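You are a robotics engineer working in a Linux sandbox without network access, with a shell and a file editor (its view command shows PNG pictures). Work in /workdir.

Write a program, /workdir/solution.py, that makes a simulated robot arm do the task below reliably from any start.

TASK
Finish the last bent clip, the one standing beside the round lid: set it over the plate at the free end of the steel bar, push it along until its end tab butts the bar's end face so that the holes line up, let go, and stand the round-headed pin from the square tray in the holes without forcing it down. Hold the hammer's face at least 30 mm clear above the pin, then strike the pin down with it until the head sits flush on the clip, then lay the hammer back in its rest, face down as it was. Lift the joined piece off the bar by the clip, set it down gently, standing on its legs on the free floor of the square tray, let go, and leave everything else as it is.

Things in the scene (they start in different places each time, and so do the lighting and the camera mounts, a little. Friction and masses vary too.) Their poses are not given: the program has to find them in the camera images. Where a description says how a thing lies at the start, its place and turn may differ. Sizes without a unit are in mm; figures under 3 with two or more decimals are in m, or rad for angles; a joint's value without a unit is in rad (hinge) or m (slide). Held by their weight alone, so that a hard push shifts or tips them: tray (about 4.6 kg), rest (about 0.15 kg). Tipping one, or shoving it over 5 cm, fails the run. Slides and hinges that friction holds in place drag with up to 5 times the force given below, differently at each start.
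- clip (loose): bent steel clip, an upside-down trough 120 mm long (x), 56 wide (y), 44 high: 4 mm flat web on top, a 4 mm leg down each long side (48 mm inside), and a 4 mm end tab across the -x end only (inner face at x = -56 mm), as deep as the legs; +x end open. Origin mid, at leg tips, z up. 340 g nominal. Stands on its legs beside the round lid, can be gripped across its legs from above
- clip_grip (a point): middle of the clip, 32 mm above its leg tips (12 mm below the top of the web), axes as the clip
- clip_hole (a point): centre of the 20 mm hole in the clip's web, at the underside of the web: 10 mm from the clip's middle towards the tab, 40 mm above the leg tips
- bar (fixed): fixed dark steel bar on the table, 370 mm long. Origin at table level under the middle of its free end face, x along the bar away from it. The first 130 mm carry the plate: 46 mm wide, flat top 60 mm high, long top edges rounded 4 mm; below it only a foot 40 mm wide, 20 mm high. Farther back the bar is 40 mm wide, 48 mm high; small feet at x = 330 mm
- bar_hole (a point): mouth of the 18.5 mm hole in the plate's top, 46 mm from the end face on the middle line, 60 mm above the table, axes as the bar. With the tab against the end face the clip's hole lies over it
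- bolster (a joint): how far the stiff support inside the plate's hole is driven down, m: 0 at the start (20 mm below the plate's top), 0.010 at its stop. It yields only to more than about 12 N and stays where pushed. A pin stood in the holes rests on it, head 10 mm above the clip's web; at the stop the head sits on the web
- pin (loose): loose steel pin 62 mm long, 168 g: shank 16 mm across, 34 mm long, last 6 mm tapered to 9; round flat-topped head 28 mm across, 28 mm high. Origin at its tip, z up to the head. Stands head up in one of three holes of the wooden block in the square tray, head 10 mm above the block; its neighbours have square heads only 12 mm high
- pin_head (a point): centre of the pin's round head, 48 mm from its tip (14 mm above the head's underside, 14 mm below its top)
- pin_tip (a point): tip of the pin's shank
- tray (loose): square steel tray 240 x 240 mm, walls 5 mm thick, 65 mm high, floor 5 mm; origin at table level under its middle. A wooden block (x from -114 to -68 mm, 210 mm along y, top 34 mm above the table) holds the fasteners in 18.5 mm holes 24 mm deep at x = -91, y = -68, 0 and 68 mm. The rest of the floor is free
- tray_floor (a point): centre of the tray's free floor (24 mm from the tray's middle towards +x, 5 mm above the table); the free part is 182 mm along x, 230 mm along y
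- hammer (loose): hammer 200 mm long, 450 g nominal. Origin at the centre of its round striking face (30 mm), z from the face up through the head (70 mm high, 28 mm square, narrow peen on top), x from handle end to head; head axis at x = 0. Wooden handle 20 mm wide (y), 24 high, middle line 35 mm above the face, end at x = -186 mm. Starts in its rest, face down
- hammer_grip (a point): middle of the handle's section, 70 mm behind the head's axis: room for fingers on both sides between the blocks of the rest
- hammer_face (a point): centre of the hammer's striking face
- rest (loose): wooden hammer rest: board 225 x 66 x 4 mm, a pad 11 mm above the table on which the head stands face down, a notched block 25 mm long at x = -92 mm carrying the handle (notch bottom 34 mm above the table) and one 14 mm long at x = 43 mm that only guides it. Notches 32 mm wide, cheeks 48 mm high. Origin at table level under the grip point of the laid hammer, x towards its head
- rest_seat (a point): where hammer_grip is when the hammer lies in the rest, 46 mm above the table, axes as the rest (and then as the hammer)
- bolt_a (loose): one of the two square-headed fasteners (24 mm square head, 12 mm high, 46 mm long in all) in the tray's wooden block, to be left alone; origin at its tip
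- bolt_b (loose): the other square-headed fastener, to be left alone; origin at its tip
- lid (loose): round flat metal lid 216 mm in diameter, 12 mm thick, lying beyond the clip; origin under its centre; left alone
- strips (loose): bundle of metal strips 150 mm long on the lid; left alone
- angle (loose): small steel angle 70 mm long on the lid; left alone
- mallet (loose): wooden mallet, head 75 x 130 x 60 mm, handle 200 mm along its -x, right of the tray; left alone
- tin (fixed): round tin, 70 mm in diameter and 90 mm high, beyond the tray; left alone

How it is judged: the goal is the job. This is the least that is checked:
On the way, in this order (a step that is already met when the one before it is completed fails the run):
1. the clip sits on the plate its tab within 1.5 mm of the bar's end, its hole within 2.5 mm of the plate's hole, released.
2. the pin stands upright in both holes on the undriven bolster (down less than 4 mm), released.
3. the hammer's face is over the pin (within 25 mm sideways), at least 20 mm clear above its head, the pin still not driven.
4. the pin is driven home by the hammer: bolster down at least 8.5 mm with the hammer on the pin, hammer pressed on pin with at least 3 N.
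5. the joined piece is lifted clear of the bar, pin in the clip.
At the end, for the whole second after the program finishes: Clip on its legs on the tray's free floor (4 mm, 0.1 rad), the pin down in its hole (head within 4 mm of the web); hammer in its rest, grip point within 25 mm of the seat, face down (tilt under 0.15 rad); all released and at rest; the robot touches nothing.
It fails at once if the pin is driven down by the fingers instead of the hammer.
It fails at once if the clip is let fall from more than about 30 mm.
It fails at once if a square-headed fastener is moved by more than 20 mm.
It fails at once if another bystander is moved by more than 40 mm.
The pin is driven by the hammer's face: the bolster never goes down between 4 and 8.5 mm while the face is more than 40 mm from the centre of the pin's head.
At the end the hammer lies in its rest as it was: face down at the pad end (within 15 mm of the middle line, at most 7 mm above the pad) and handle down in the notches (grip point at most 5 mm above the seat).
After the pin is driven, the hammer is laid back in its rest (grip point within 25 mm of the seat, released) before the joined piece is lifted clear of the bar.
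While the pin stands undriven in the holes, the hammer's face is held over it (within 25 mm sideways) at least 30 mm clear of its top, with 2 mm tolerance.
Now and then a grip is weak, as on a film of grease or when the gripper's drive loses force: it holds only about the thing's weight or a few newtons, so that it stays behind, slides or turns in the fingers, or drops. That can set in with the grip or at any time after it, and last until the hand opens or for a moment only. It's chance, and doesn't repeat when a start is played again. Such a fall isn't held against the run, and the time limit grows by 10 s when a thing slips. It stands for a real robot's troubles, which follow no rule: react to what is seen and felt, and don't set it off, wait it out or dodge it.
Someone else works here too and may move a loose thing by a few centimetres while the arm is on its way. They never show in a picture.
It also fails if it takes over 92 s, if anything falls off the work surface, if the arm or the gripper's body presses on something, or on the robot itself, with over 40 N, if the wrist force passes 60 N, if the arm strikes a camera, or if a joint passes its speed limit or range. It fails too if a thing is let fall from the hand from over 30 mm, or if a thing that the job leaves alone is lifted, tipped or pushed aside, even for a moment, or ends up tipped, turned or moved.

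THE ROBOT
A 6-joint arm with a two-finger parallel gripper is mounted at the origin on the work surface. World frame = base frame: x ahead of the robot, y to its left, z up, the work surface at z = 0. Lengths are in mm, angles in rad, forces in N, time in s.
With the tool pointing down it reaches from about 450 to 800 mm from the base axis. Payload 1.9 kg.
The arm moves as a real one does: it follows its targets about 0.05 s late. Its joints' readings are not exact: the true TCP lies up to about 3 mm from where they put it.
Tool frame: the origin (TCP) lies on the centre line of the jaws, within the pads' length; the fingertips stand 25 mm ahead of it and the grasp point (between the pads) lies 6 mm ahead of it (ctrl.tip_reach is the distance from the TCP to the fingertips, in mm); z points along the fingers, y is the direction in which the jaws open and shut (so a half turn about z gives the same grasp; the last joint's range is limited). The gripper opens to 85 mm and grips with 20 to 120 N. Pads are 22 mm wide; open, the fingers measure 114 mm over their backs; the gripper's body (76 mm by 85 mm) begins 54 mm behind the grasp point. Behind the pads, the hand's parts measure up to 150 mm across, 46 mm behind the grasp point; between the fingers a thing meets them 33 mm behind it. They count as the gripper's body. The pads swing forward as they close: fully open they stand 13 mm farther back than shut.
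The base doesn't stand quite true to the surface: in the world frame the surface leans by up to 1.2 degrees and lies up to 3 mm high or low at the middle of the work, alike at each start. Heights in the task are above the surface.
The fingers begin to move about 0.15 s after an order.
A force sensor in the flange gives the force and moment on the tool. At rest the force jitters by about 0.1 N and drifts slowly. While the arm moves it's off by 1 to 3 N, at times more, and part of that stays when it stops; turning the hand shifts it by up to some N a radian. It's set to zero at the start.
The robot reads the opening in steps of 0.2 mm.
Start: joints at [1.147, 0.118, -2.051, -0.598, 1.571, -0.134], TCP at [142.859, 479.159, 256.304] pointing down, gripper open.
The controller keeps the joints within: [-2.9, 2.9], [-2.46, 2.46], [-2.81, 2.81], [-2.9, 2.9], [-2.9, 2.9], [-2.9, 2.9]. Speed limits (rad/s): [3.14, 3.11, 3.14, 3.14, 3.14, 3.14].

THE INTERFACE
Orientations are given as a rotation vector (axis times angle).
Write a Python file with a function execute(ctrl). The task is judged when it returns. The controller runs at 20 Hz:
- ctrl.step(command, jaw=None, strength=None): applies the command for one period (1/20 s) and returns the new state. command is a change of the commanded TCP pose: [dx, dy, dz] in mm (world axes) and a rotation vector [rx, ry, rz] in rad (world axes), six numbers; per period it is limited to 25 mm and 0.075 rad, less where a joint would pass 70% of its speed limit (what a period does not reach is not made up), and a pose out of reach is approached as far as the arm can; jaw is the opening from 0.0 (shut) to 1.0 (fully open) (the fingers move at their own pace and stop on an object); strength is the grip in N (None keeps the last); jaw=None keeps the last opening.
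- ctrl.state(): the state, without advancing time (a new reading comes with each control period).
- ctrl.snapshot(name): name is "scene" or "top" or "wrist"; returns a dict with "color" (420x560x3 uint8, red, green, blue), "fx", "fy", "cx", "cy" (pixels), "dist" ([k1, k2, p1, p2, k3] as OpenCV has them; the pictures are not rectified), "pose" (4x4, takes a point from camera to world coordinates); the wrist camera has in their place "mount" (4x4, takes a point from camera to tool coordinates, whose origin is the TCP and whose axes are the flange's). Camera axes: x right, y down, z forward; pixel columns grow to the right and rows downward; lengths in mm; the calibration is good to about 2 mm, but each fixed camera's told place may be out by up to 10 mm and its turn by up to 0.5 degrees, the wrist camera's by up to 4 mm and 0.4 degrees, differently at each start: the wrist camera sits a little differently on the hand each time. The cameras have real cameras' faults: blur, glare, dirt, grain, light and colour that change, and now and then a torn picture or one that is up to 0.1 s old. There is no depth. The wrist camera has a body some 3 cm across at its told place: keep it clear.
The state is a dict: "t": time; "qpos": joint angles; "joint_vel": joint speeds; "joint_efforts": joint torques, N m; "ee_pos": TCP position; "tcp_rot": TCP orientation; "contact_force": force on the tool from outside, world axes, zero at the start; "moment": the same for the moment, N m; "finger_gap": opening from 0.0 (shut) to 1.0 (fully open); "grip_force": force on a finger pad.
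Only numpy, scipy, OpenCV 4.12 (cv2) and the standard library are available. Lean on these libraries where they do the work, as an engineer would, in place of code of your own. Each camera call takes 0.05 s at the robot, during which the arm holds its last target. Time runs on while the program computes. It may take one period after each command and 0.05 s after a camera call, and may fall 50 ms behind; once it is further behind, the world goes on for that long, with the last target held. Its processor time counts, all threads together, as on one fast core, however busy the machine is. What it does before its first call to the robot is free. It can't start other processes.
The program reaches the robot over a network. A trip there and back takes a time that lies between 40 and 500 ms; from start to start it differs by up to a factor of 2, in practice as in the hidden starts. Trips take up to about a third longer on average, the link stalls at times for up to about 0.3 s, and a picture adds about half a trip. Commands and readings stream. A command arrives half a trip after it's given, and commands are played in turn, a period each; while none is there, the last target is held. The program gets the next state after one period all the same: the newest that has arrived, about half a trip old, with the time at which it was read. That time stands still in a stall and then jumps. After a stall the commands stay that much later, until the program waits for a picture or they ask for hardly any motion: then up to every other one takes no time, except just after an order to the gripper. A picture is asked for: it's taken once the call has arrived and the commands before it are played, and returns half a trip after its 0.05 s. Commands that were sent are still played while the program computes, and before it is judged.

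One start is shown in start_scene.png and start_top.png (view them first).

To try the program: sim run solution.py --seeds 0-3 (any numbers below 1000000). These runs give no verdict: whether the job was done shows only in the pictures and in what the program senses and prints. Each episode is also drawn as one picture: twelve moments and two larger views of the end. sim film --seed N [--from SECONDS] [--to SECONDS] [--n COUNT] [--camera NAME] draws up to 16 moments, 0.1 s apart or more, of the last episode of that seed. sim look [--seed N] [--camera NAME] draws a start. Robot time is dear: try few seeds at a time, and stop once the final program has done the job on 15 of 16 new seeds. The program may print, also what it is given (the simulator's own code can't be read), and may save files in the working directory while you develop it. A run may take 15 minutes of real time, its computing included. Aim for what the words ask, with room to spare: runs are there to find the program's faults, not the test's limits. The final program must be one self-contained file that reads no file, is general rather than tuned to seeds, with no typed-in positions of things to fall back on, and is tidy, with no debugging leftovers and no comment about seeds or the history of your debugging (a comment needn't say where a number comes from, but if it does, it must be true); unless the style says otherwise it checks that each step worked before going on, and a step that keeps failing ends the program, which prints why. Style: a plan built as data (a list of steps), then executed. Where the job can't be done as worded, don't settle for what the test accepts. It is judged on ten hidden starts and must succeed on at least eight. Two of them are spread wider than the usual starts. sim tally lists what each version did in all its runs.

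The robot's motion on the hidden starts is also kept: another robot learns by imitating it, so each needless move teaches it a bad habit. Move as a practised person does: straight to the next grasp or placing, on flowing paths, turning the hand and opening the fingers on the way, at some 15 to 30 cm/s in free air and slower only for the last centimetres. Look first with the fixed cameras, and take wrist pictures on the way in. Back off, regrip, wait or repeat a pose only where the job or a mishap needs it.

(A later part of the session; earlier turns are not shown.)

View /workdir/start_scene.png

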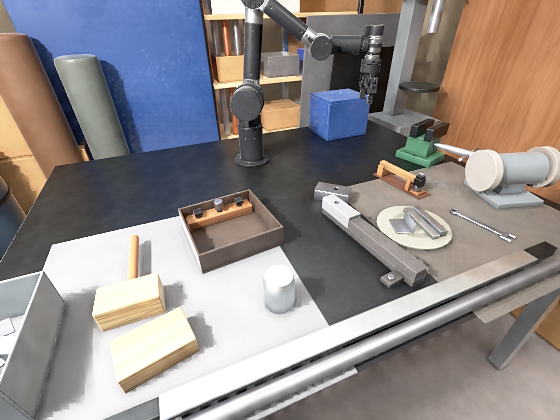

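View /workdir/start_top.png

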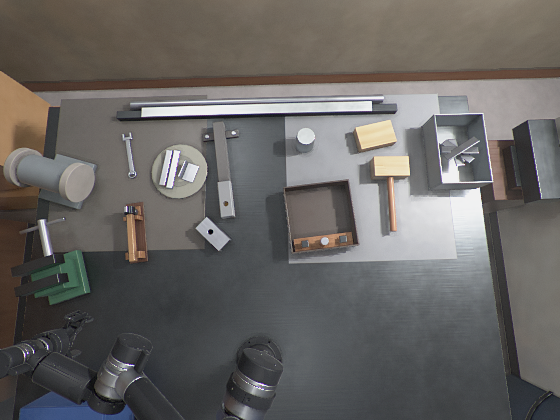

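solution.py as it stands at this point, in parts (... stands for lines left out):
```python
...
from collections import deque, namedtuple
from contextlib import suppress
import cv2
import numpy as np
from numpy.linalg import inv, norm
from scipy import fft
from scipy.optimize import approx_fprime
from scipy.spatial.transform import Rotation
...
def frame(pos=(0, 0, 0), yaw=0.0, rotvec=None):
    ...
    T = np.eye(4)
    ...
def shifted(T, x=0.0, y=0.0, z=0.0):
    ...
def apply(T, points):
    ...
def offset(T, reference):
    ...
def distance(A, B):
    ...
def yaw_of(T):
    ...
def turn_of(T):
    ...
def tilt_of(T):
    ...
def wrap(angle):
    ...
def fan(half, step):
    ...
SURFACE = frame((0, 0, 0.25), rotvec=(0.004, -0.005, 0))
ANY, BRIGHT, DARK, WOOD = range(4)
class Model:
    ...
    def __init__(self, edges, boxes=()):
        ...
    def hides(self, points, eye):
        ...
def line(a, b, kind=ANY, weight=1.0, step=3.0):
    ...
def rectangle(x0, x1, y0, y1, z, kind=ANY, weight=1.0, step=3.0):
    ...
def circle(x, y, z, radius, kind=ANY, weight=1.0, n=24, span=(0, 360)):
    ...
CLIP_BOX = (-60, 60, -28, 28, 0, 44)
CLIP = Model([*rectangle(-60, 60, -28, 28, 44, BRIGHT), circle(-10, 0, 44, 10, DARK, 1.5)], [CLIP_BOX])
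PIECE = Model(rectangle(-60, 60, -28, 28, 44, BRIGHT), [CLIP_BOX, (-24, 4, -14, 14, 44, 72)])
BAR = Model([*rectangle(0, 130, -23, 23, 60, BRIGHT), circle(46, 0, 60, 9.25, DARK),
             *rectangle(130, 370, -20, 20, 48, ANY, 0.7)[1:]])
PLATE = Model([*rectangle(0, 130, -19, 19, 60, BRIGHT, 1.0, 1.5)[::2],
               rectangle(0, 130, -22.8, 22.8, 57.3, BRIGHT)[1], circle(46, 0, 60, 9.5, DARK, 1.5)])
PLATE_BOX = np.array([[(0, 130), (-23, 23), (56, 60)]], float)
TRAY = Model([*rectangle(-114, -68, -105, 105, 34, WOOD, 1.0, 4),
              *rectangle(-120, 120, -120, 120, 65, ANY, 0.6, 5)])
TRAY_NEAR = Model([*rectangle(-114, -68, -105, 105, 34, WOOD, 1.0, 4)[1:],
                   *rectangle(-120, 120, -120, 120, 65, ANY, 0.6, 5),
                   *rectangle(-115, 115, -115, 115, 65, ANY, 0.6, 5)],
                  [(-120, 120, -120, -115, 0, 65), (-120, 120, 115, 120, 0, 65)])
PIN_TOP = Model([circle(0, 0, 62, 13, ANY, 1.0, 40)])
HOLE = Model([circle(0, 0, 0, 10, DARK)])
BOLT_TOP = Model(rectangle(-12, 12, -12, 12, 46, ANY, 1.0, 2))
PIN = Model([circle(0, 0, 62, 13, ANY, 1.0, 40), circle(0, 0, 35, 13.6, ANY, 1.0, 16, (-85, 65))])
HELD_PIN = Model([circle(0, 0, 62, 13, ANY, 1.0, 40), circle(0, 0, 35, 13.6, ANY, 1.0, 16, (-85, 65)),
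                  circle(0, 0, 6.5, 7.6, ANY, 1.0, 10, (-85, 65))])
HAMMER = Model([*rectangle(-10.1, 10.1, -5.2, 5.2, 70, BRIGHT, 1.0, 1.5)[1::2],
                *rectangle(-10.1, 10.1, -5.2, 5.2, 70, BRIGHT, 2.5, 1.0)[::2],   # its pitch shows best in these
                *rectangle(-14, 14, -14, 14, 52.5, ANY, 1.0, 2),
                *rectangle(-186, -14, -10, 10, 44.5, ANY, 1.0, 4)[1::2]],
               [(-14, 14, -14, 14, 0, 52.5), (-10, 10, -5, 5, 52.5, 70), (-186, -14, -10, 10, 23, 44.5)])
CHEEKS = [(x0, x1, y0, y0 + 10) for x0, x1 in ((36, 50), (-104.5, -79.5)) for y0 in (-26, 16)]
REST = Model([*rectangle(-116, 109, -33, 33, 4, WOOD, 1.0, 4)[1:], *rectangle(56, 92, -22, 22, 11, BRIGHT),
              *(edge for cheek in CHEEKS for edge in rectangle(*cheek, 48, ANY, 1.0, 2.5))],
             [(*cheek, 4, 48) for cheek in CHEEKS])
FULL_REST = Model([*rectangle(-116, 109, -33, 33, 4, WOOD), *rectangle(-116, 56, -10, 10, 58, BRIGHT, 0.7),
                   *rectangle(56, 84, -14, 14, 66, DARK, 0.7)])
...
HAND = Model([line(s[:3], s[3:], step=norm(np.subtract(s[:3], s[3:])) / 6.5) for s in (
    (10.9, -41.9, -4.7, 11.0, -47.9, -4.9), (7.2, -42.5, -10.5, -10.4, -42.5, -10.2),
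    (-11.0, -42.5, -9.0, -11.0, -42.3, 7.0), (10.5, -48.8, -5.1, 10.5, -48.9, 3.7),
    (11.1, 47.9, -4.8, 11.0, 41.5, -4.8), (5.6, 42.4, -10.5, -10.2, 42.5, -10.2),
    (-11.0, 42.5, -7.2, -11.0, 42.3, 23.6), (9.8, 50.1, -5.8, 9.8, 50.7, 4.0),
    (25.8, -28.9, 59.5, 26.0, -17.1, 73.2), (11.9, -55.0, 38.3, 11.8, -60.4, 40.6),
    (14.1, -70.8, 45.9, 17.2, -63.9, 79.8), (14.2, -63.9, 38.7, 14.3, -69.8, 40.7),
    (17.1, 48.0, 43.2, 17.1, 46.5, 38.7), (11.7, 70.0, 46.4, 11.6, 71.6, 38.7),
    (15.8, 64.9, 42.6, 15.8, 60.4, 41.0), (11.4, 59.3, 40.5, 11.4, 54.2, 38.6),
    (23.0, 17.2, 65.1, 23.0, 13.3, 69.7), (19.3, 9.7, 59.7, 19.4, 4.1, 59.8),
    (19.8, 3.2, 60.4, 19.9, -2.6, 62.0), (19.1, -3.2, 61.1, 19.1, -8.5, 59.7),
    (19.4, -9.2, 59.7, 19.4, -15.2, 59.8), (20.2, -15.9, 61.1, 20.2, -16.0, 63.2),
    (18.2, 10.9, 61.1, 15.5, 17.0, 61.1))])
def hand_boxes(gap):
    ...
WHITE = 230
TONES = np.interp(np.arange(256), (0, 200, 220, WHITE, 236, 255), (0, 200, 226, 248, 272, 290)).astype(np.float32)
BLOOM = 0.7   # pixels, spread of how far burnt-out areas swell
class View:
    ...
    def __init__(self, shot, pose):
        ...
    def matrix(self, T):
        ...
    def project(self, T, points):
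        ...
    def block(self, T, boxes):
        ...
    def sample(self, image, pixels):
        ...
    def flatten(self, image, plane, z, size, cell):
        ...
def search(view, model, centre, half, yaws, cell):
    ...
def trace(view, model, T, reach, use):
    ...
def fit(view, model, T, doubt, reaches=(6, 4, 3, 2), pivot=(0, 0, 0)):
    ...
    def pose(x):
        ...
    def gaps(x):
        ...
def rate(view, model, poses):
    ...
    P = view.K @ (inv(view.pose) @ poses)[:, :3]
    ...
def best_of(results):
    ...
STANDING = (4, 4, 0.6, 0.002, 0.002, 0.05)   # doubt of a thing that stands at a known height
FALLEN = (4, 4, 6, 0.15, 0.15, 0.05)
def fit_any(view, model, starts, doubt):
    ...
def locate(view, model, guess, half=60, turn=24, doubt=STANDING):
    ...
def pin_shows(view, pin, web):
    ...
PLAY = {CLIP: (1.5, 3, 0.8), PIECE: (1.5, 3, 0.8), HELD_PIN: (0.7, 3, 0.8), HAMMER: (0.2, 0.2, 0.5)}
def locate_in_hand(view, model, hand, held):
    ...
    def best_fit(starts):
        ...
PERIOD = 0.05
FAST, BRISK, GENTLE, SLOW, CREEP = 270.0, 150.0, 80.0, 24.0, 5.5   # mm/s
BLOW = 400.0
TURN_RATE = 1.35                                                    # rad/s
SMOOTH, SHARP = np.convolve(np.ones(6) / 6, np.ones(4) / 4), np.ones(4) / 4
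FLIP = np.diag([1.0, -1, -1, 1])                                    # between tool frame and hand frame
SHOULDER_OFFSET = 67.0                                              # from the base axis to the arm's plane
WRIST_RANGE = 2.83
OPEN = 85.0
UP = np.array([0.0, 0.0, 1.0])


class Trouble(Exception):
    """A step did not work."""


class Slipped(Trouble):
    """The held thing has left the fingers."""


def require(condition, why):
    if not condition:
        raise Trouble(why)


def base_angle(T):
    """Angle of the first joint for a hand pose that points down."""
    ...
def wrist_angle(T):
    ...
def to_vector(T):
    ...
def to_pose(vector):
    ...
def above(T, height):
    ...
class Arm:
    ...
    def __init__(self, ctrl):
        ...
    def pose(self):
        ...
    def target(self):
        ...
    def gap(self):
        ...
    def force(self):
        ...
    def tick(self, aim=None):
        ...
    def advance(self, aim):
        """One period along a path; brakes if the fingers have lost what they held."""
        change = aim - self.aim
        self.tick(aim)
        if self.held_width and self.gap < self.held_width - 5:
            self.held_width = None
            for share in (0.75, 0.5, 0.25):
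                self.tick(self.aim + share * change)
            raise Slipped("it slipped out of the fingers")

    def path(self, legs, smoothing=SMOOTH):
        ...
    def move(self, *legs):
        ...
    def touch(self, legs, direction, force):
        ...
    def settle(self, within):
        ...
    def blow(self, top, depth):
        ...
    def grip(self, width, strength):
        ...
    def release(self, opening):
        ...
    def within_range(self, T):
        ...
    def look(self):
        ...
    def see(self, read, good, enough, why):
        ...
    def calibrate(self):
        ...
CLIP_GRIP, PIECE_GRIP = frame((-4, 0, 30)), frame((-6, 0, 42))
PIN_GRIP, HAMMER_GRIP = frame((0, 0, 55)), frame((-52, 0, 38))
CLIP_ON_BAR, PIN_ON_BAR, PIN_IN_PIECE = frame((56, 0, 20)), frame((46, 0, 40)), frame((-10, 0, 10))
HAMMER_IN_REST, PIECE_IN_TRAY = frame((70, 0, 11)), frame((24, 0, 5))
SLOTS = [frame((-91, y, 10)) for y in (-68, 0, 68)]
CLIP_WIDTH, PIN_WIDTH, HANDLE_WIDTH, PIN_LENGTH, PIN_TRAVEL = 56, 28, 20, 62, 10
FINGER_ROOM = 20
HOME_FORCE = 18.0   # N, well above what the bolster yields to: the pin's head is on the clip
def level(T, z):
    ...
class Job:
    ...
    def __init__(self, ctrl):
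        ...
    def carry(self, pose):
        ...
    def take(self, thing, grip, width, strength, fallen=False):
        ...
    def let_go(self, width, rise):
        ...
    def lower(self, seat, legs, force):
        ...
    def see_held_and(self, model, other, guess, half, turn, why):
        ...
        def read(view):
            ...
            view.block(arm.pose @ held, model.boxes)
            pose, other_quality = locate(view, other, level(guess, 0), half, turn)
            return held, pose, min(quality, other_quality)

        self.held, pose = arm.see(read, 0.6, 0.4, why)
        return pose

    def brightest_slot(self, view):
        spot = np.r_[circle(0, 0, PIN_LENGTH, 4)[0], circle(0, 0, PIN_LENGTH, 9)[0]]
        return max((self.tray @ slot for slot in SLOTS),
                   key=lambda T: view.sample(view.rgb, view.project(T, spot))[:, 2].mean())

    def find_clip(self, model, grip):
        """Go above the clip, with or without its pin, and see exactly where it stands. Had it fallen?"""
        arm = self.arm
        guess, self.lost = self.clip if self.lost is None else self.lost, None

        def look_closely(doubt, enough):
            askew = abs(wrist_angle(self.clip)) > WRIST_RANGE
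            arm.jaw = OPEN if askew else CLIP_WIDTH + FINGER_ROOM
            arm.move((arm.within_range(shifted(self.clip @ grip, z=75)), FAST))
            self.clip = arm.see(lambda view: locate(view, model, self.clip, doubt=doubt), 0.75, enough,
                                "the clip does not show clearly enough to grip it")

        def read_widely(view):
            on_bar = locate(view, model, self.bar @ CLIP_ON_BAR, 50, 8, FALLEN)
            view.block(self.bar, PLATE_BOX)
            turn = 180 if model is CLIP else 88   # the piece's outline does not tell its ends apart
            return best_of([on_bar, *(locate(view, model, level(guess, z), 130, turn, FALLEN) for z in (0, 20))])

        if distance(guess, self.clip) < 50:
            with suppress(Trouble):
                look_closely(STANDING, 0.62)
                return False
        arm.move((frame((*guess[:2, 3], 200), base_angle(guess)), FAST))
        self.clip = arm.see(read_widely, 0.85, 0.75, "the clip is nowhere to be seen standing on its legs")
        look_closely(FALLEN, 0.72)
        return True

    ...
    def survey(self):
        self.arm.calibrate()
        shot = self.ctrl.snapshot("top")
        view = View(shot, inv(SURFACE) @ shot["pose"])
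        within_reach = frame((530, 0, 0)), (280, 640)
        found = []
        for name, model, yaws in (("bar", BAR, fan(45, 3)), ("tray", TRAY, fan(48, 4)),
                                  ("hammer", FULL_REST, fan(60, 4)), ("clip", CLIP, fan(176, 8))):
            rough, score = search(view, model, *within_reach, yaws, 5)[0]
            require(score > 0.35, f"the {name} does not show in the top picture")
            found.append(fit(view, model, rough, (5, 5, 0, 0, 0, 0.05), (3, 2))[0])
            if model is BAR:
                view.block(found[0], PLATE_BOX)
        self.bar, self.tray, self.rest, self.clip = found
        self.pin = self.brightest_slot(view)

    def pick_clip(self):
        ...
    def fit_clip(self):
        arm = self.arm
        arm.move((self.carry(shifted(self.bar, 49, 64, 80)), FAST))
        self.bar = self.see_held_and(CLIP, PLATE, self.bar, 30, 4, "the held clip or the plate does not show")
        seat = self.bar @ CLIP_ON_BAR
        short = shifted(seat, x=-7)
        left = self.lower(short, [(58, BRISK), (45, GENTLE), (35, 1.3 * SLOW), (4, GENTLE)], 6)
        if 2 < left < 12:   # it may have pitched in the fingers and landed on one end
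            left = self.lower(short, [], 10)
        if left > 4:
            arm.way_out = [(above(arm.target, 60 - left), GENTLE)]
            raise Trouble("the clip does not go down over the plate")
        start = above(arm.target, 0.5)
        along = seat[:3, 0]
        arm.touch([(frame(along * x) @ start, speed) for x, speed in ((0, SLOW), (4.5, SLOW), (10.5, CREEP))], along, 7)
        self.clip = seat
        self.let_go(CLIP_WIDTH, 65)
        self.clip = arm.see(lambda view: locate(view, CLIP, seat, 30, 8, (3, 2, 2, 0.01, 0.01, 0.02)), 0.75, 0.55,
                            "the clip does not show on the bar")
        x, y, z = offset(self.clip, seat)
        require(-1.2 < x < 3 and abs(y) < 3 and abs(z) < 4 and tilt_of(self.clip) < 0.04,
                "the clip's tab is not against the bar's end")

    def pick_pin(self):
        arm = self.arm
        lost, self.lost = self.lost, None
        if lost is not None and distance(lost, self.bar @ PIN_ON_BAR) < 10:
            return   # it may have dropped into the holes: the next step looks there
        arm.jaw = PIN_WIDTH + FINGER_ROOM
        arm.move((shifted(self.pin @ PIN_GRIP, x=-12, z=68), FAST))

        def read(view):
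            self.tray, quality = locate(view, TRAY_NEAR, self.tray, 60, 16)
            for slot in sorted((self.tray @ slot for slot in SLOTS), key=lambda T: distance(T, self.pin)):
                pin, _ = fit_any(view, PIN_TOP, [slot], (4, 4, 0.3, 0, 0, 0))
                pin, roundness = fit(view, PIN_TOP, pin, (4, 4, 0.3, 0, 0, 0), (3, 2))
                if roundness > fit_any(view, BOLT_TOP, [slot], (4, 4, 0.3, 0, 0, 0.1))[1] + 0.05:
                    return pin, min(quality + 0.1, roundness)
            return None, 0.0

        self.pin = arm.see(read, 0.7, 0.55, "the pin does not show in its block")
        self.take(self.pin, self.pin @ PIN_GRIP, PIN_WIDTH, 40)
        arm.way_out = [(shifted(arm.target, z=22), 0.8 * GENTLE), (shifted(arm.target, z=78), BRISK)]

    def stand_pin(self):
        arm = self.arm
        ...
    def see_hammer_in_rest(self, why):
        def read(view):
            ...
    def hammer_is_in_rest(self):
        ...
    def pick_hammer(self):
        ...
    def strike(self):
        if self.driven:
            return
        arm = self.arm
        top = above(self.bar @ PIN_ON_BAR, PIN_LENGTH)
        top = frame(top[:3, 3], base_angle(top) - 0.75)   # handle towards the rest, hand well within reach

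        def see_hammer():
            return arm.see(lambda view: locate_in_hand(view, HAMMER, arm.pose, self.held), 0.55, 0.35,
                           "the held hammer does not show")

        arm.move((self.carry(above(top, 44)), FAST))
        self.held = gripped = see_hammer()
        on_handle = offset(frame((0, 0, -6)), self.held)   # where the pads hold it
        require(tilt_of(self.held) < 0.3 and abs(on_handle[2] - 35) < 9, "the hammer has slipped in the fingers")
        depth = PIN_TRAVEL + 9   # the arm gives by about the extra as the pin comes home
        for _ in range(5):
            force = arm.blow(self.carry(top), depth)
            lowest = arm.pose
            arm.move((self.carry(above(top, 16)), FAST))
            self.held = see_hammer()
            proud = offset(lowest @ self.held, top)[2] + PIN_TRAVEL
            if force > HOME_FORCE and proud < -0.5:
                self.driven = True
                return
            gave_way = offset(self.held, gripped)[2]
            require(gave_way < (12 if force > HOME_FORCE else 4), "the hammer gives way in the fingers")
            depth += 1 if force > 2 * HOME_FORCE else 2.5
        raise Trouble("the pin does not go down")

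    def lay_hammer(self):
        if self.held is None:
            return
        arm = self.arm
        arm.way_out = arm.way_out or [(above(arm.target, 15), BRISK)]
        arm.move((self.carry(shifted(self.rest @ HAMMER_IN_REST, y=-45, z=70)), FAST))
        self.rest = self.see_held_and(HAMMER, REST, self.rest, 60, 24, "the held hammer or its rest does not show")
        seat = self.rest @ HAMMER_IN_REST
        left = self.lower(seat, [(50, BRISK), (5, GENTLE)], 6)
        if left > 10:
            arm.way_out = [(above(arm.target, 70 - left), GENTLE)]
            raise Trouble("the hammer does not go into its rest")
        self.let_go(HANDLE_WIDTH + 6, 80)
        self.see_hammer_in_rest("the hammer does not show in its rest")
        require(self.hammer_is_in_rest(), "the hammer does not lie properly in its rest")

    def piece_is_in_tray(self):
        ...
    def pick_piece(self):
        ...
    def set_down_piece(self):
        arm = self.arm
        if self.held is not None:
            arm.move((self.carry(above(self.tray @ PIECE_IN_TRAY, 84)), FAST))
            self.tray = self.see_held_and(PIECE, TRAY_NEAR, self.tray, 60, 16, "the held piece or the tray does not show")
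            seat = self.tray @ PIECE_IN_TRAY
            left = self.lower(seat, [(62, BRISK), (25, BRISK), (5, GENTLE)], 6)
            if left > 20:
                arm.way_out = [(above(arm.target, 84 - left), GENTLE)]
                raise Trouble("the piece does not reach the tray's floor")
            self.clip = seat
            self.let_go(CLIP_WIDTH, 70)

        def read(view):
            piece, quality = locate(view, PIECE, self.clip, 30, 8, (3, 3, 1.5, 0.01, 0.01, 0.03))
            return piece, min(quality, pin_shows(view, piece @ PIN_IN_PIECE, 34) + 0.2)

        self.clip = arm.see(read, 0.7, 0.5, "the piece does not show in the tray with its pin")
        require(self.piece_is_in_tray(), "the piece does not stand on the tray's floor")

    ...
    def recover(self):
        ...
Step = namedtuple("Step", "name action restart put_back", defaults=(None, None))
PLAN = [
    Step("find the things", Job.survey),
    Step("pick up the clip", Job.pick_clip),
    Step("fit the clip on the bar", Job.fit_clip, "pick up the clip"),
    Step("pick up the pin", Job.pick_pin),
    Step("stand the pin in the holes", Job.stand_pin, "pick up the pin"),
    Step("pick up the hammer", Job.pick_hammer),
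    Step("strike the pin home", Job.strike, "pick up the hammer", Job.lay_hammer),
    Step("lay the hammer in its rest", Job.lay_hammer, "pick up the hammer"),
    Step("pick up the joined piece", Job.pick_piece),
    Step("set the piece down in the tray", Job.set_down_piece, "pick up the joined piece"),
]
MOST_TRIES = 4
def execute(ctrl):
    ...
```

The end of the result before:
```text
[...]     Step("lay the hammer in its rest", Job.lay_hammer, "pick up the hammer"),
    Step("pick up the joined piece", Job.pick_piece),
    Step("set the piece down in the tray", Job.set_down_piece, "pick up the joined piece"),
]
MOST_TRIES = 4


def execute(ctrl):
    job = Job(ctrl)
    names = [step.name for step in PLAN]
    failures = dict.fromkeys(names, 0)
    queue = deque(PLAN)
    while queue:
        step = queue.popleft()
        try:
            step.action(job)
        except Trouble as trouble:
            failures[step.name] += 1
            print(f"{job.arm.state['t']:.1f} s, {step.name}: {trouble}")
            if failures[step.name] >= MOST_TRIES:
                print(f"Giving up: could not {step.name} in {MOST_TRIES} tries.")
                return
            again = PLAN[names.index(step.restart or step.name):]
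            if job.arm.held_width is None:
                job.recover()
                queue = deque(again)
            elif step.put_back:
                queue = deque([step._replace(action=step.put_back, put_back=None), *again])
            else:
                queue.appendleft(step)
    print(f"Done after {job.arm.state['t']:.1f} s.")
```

```bash
cd /workdir && python3 - <<'EOF'
s=open('solution.py').read()
def rep(a,b):
    global s
    assert s.count(a)==1,(s.count(a),a)
    s=s.replace(a,b)
rep('''class Slipped(Trouble):
    """The held thing has left the fingers."""


''','')
rep('raise Slipped(','raise Trouble(')
rep("fan(60, 4))","fan(76, 4))")
rep('''            self.tray, quality = locate(view, TRAY_NEAR, self.tray, 60, 16)
            for slot in sorted((self.tray @ slot''','''            tray, quality = locate(view, TRAY_NEAR, self.tray, 60, 16)
            for slot in sorted((tray @ slot''')
rep("return pin, min(quality + 0.1, roundness)\n            return None, 0.0","return tray, pin, min(quality + 0.1, roundness)\n            return tray, None, 0.0")
rep("        self.pin = arm.see(read, 0.7, 0.55,","        self.tray, self.pin = arm.see(read, 0.7, 0.55,")
rep('''        arm.move((self.carry(above(top, 44)), FAST))
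''','''        raised = above(top, 44)
        arm.move((self.carry(raised), FAST))
''')
rep('''        depth = PIN_TRAVEL + 9   # the arm gives by about the extra as the pin comes home
''','''        if norm(offset(arm.target @ self.held, raised)) > 5:   # it has pitched on the way: take aim again
            arm.move((self.carry(raised), GENTLE))
            arm.settle(4)
        depth = PIN_TRAVEL + 9   # the arm gives by about the extra as the pin comes home
''')
rep("above(top, 16)","above(top, 12)")
rep("[(above(arm.target, 15), BRISK)]","[(above(arm.target, 18), BRISK)]")
rep('''PIECE, TRAY_NEAR, self.tray, 60, 16, "the held piece or the tray does not show")''','''PIECE, TRAY_NEAR, self.tray, 60, 16,
                                          "the held piece or the tray does not show")''')
rep('''    def brightest_slot(self, view):
''','''    def brightest_slot(self, view):
        """Where the pin probably stands: its head is brighter than the square ones."""
''')
rep('''        guess, self.lost = self.clip if self.lost is None else self.lost, None
''','''        guess = self.clip if self.lost is None else self.lost
        self.lost = None
''')
open('solution.py','w').write(s)
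EOF
sed -n 150,375p solution.py
```

```text
    (-11.0, -42.5, -9.0, -11.0, -42.3, 7.0), (10.5, -48.8, -5.1, 10.5, -48.9, 3.7),
    (11.1, 47.9, -4.8, 11.0, 41.5, -4.8), (5.6, 42.4, -10.5, -10.2, 42.5, -10.2),
    (-11.0, 42.5, -7.2, -11.0, 42.3, 23.6), (9.8, 50.1, -5.8, 9.8, 50.7, 4.0),
    (25.8, -28.9, 59.5, 26.0, -17.1, 73.2), (11.9, -55.0, 38.3, 11.8, -60.4, 40.6),
    (14.1, -70.8, 45.9, 17.2, -63.9, 79.8), (14.2, -63.9, 38.7, 14.3, -69.8, 40.7),
    (17.1, 48.0, 43.2, 17.1, 46.5, 38.7), (11.7, 70.0, 46.4, 11.6, 71.6, 38.7),
    (15.8, 64.9, 42.6, 15.8, 60.4, 41.0), (11.4, 59.3, 40.5, 11.4, 54.2, 38.6),
    (23.0, 17.2, 65.1, 23.0, 13.3, 69.7), (19.3, 9.7, 59.7, 19.4, 4.1, 59.8),
    (19.8, 3.2, 60.4, 19.9, -2.6, 62.0), (19.1, -3.2, 61.1, 19.1, -8.5, 59.7),
    (19.4, -9.2, 59.7, 19.4, -15.2, 59.8), (20.2, -15.9, 61.1, 20.2, -16.0, 63.2),
    (18.2, 10.9, 61.1, 15.5, 17.0, 61.1))])


def hand_boxes(gap):
    """Rough solids of the hand at this opening: what it hides from the wrist camera."""
    half, back = gap / 2, 13 * (gap / 85) ** 2
    finger = [(-11, 11, half, half + 10, back - 25, 40), (-19, 19, half - 1, half + 35, back + 18, 70)]
    other = [(x0, x1, -y1, -y0, z0, z1) for x0, x1, y0, y1, z0, z1 in finger]
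    return np.array(finger + other + [(-30, 21, -60, 60, 58, 80)], float).reshape(-1, 3, 2)


# ---------------------------------------------------------------- pictures

# The cameras squeeze highlights together below their white level; this table spreads them again.
WHITE = 230
TONES = np.interp(np.arange(256), (0, 200, 220, WHITE, 236, 255), (0, 200, 226, 248, 272, 290)).astype(np.float32)
BLOOM = 0.7   # pixels, spread of how far burnt-out areas swell


class View:
    """One undistorted picture, the pose of its camera, and a mask of the pixels that are free."""

    def __init__(self, shot, pose):
        self.K = np.array([[shot["fx"], 0, shot["cx"]], [0, shot["fy"], shot["cy"]], [0, 0, 1]])
        self.pose = np.array(pose, float)
        self.rgb = cv2.undistort(np.ascontiguousarray(shot["color"]), self.K, np.array(shot["dist"], float))
        self.rgb = cv2.GaussianBlur(cv2.LUT(self.rgb, TONES), (0, 0), 0.7)
        self.grey = cv2.cvtColor(self.rgb, cv2.COLOR_RGB2GRAY)
        self.wood = cv2.GaussianBlur(self.rgb[..., 0] - self.rgb[..., 2], (0, 0), 0.8)
        self.free = np.zeros(self.grey.shape, np.uint8)
        self.free[5:-5, 5:-5] = 1

    def matrix(self, T):
        """3x4 projection of points given in the frame T."""
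        return self.K @ (inv(self.pose) @ T)[:3]

    def project(self, T, points):
        P = self.matrix(T)
        h = np.asarray(points, float) @ P[:, :3].T + P[:, 3]
        return h[..., :2] / np.maximum(h[..., 2:], 1.0)

    def block(self, T, boxes):
        """Mask the pixels that these boxes, given in the frame T, cover."""
        for box in boxes:
            corners = self.project(T, np.stack(np.meshgrid(*box), -1).reshape(-1, 3))
            hull = cv2.convexHull(np.rint(corners).astype(np.int32))
            cv2.fillConvexPoly(self.free, hull, 0)
            cv2.polylines(self.free, [hull], True, 0, 4)

    def sample(self, image, pixels):
        return cv2.remap(image, np.float32(pixels).reshape(1, -1, 2), None, cv2.INTER_NEAREST)[0]

    def flatten(self, image, plane, z, size, cell):
        """The image laid out on the plane at height z, in square cells from the plane's origin."""
        H = self.matrix(plane) @ np.array([[cell, 0, 0], [0, cell, 0], [0, 0, z], [0, 0, 1]])
        return cv2.warpPerspective(image, H, size, flags=cv2.INTER_LINEAR | cv2.WARP_INVERSE_MAP)


def search(view, model, centre, half, yaws, cell):
    """Matches (pose, score) of the model's level edges within `half` (x, y) of the frame `centre`, best first."""
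    margin = norm(model.points[:, :2], axis=1).max()
    size = tuple(fft.next_fast_len(int((2 * h + 1.5 * margin) / cell)) for h in half)
    middle = cell * (np.array(size) // 2)
    plane = shifted(centre, *-middle)
    free = cv2.erode(view.flatten(view.free, plane, model.points[:, 2].mean(), size, cell), None)
    layers = []
    for z, kind in set(zip(model.points[:, 2], model.kind)):
        flat = view.flatten(view.wood if kind == WOOD else view.grey, plane, z, size, cell)
        flat = cv2.GaussianBlur(flat, (0, 0), 0.8)
        slope = (cv2.Sobel(flat, -1, 1, 0) + 1j * cv2.Sobel(flat, -1, 0, 1)).astype(np.complex64) / 8
        slope *= free / (abs(slope) + 1.5 + np.median(abs(slope)))
        if kind == ANY:
            slope *= slope / (abs(slope) + 1e-6)
        layers.append((fft.fft2(slope), kind, (model.points[:, 2] == z) & (model.kind == kind)))
    y, x = np.indices(size[::-1]) * cell
    inside = (abs(x - middle[0]) <= half[0]) & (abs(y - middle[1]) <= half[1])
    matches = []
    for yaw in yaws:
        at = (model.points[:, :2] @ [1, 1j]) * np.exp(1j * yaw) / cell
        left = (model.tangents[:, :2] @ [1j, -1]) * np.exp(1j * yaw)
        rows, columns = np.rint(at.imag).astype(int) % size[1], np.rint(at.real).astype(int) % size[0]
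        spectrum = 0
        for picture, kind, pick in layers:
            kernel = np.zeros(size[::-1], np.complex64)
            wanted = {ANY: left ** 2, DARK: -left}.get(kind, left) * model.weight
            np.add.at(kernel, (rows[pick], columns[pick]), wanted[pick])
            spectrum = spectrum + picture * fft.fft2(kernel).conj()
        score = fft.ifft2(spectrum).real * inside / model.weight.sum()
        i = score.argmax()
        matches.append((plane @ frame((x.flat[i], y.flat[i], 0), yaw), float(score.flat[i])))
    return sorted(matches, key=lambda match: -match[1])


def trace(view, model, T, reach, use):
    """Look across each edge sample for the edge.

    Returns the pixel found, its normal, how clear it is, and how burnt out the picture is on either side.
    """
    points, kind = model.points[use], model.kind[use]
    at = view.project(T, points)
    along = view.project(T, points + model.tangents[use]) - at
    along /= norm(along, axis=1, keepdims=True) + 1e-9
    left = np.c_[along[:, 1], -along[:, 0]]
    offsets = np.arange(-reach - 1.5, reach + 1.6, 0.5)
    grids = [np.float32((at + k * along)[:, None] + offsets[:, None] * left[:, None]) for k in (-1.5, 0, 1.5)]
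    profile = np.mean([cv2.remap(view.rgb, grid, None, cv2.INTER_LINEAR) for grid in grids], 0)
    slope, offsets = (profile[:, 4:] - profile[:, :-4]) / 2, offsets[2:-2]
    grey = slope.mean(2)
    answer = np.choose(kind[:, None], [np.sqrt((slope ** 2).mean(2)), grey, -grey, slope[..., 0] - slope[..., 2]])
    middle = answer[:, 1:-1]
    peak = (middle >= answer[:, :-2]) & (middle > answer[:, 2:]) & (middle > 0)
    merit = peak * middle / (abs(middle) + 4) * np.exp(-0.5 * (offsets[1:-1] / reach) ** 2)
    row, i = np.arange(len(at)), merit.argmax(1) + 1
    a, b, c = answer[row, i - 1], answer[row, i], answer[row, i + 1]
    offset = offsets[i] + np.clip(0.25 * (a - c) / (a - 2 * b + c - 1e-6), -0.25, 0.25)
    found = at + offset[:, None] * left
    sides = [view.sample(view.rgb, found + k * left).min(1) for k in (-3, 3)]
    burnt = np.interp(sides, (TONES[WHITE] - 25, TONES[WHITE] + 15), (0, 1))
    return found, left, peak.any(1) * np.clip(b / 3, 0, 1) ** 2, burnt


def fit(view, model, T, doubt, reaches=(6, 4, 3, 2), pivot=(0, 0, 0)):
    """Refine the pose T on the picture's edges; `doubt` is its spread (mm, rad) about the pivot.

    Returns the pose and the share of the visible edge samples that lie on an edge.
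    """
    doubt = np.maximum(np.array(doubt, float), 1e-6)
    start, back = T @ frame(pivot), inv(frame(pivot))

    def pose(x):
        return start @ frame(x[:3] * doubt[:3], rotvec=x[3:6] * doubt[3:]) @ back

    def gaps(x):
        return ((view.project(pose(x), model.points[use]) - found) * normal).sum(1) + x[6] * BLOOM * (burnt[0] - burnt[1])

    use = view.sample(view.free, view.project(T, model.points)) > 0
    use &= ~model.hides(model.points, (inv(T) @ view.pose)[:3, 3])
    if use.mean() < 0.2:
        return T, 0.0
    x = np.zeros(7)   # shift, turn and bloom, each over its spread
    for reach in reaches:
        found, normal, clear, burnt = trace(view, model, pose(x), reach, use)
        gap, slopes, step = gaps(x), approx_fprime(x, gaps, 1e-3), np.zeros(7)
        for scale in np.geomspace(reach, reach / 4, 5):
            w = clear * model.weight[use] / (1 + ((gap + slopes @ step) / scale) ** 2) ** 2
            step = -np.linalg.solve(slopes.T * w @ slopes + np.eye(7), slopes.T * w @ gap + x)
        x = x + step
    visible = model.weight[use] * (1 - 0.6 * burnt.min(0) * (1 - clear))   # no edge shows between two whites
    return pose(x), float(np.average(clear * (abs(gaps(x)) < 1.2), weights=visible))


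def rate(view, model, poses):
    """How well each of many poses lays the model on the picture's edges, roughly."""
    P = view.K @ (inv(view.pose) @ poses)[:, :3]
    points, tangents, kind = model.points[::2], model.tangents[::2], model.kind[::2]
    h = np.float32(P @ np.c_[points, np.ones(len(points))].T)
    ahead = h + np.float32(P[..., :3] @ tangents.T)
    u, v = h[:, 0] / h[:, 2], h[:, 1] / h[:, 2]
    du, dv = ahead[:, 0] / ahead[:, 2] - u, ahead[:, 1] / ahead[:, 2] - v
    grey = cv2.GaussianBlur(view.grey, (0, 0), 2.0)
    slope = np.dstack([cv2.Sobel(grey, -1, 1, 0), cv2.Sobel(grey, -1, 0, 1)]) / 8
    slope *= (view.free / (norm(slope, axis=2) + 1.0))[..., None]
    slope = cv2.remap(slope, u, v, cv2.INTER_NEAREST)
    across = (slope[..., 0] * dv - slope[..., 1] * du) / (np.hypot(du, dv) + 1e-6)
    answer = np.choose(kind, [abs(across), across, -across, abs(across)])
    return (answer * abs(answer)).sum(1) / (cv2.remap(view.free, u, v, cv2.INTER_NEAREST).sum(1) + 0.2 * len(points))


def best_of(results):
    return max(results, key=lambda result: result[-1])


STANDING = (4, 4, 0.6, 0.002, 0.002, 0.05)   # doubt of a thing that stands at a known height
FALLEN = (4, 4, 6, 0.15, 0.15, 0.05)


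def fit_any(view, model, starts, doubt):
    """Fit from each start until one fits well; then try beside the best, as a parallel edge may have misled it."""
    fits = []
    for T in starts:
        fits.append(fit(view, model, T, doubt))
        if fits[-1][1] > 0.88:
            return fits[-1]
    best = best_of(fits)
    beside = [shifted(best[0], *xy) for xy in ((-5, 0), (5, 0), (0, -5), (0, 5))]
    return best_of([best, *(fit(view, model, T, doubt, (3, 2)) for T in beside)])


def locate(view, model, guess, half=60, turn=24, doubt=STANDING):
    """Find a thing near a guess in a wrist picture: pose, quality."""
    matches = [T for T, _ in search(view, model, guess, (half, half), fan(turn, 4), 2.5)]
    return fit_any(view, model, [matches[0], guess, *matches[1:3]], doubt)


def pin_shows(view, pin, web):
    """How surely the pin stands there, in the hole of a web that lies `web` above its tip."""
    hole = shifted(pin, z=web)
    if fit(view, HOLE, hole, (1.5, 1.5, 0.5, 0, 0, 0))[1] > 0.65:
        return 0.0
    covered = view.sample(view.rgb, view.project(hole, HOLE.points / 2)).min() > TONES[WHITE] - 25
    return max(fit(view, PIN, pin, (1.5, 1.5, 1.5, 0, 0, 0))[1], 0.6 * covered)   # white on white, only that shows


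# For a held thing: its spread along the hand's x and z, and the quality below which it is suspected to
# have slid though it has not pitched. The hammer's weight lies far from the pads, so it pitches first.
PLAY = {CLIP: (1.5, 3, 0.8), PIECE: (1.5, 3, 0.8), HELD_PIN: (0.7, 3, 0.8), HAMMER: (0.2, 0.2, 0.5)}


def locate_in_hand(view, model, hand, held):
    """Find a held thing, which may have pitched or slid between the pads: pose in the hand, quality."""
    along, down, suspect = PLAY[model]
    pads = frame((0, 0, -6))
    skew = yaw_of(held) if abs(yaw_of(held)) > 0.02 else 0.0   # a thing gripped askew may straighten
    doubt = (along, 0.3, down, 0.003, 0.04, 0.02 if skew else 0.004)

    def best_fit(starts):
```

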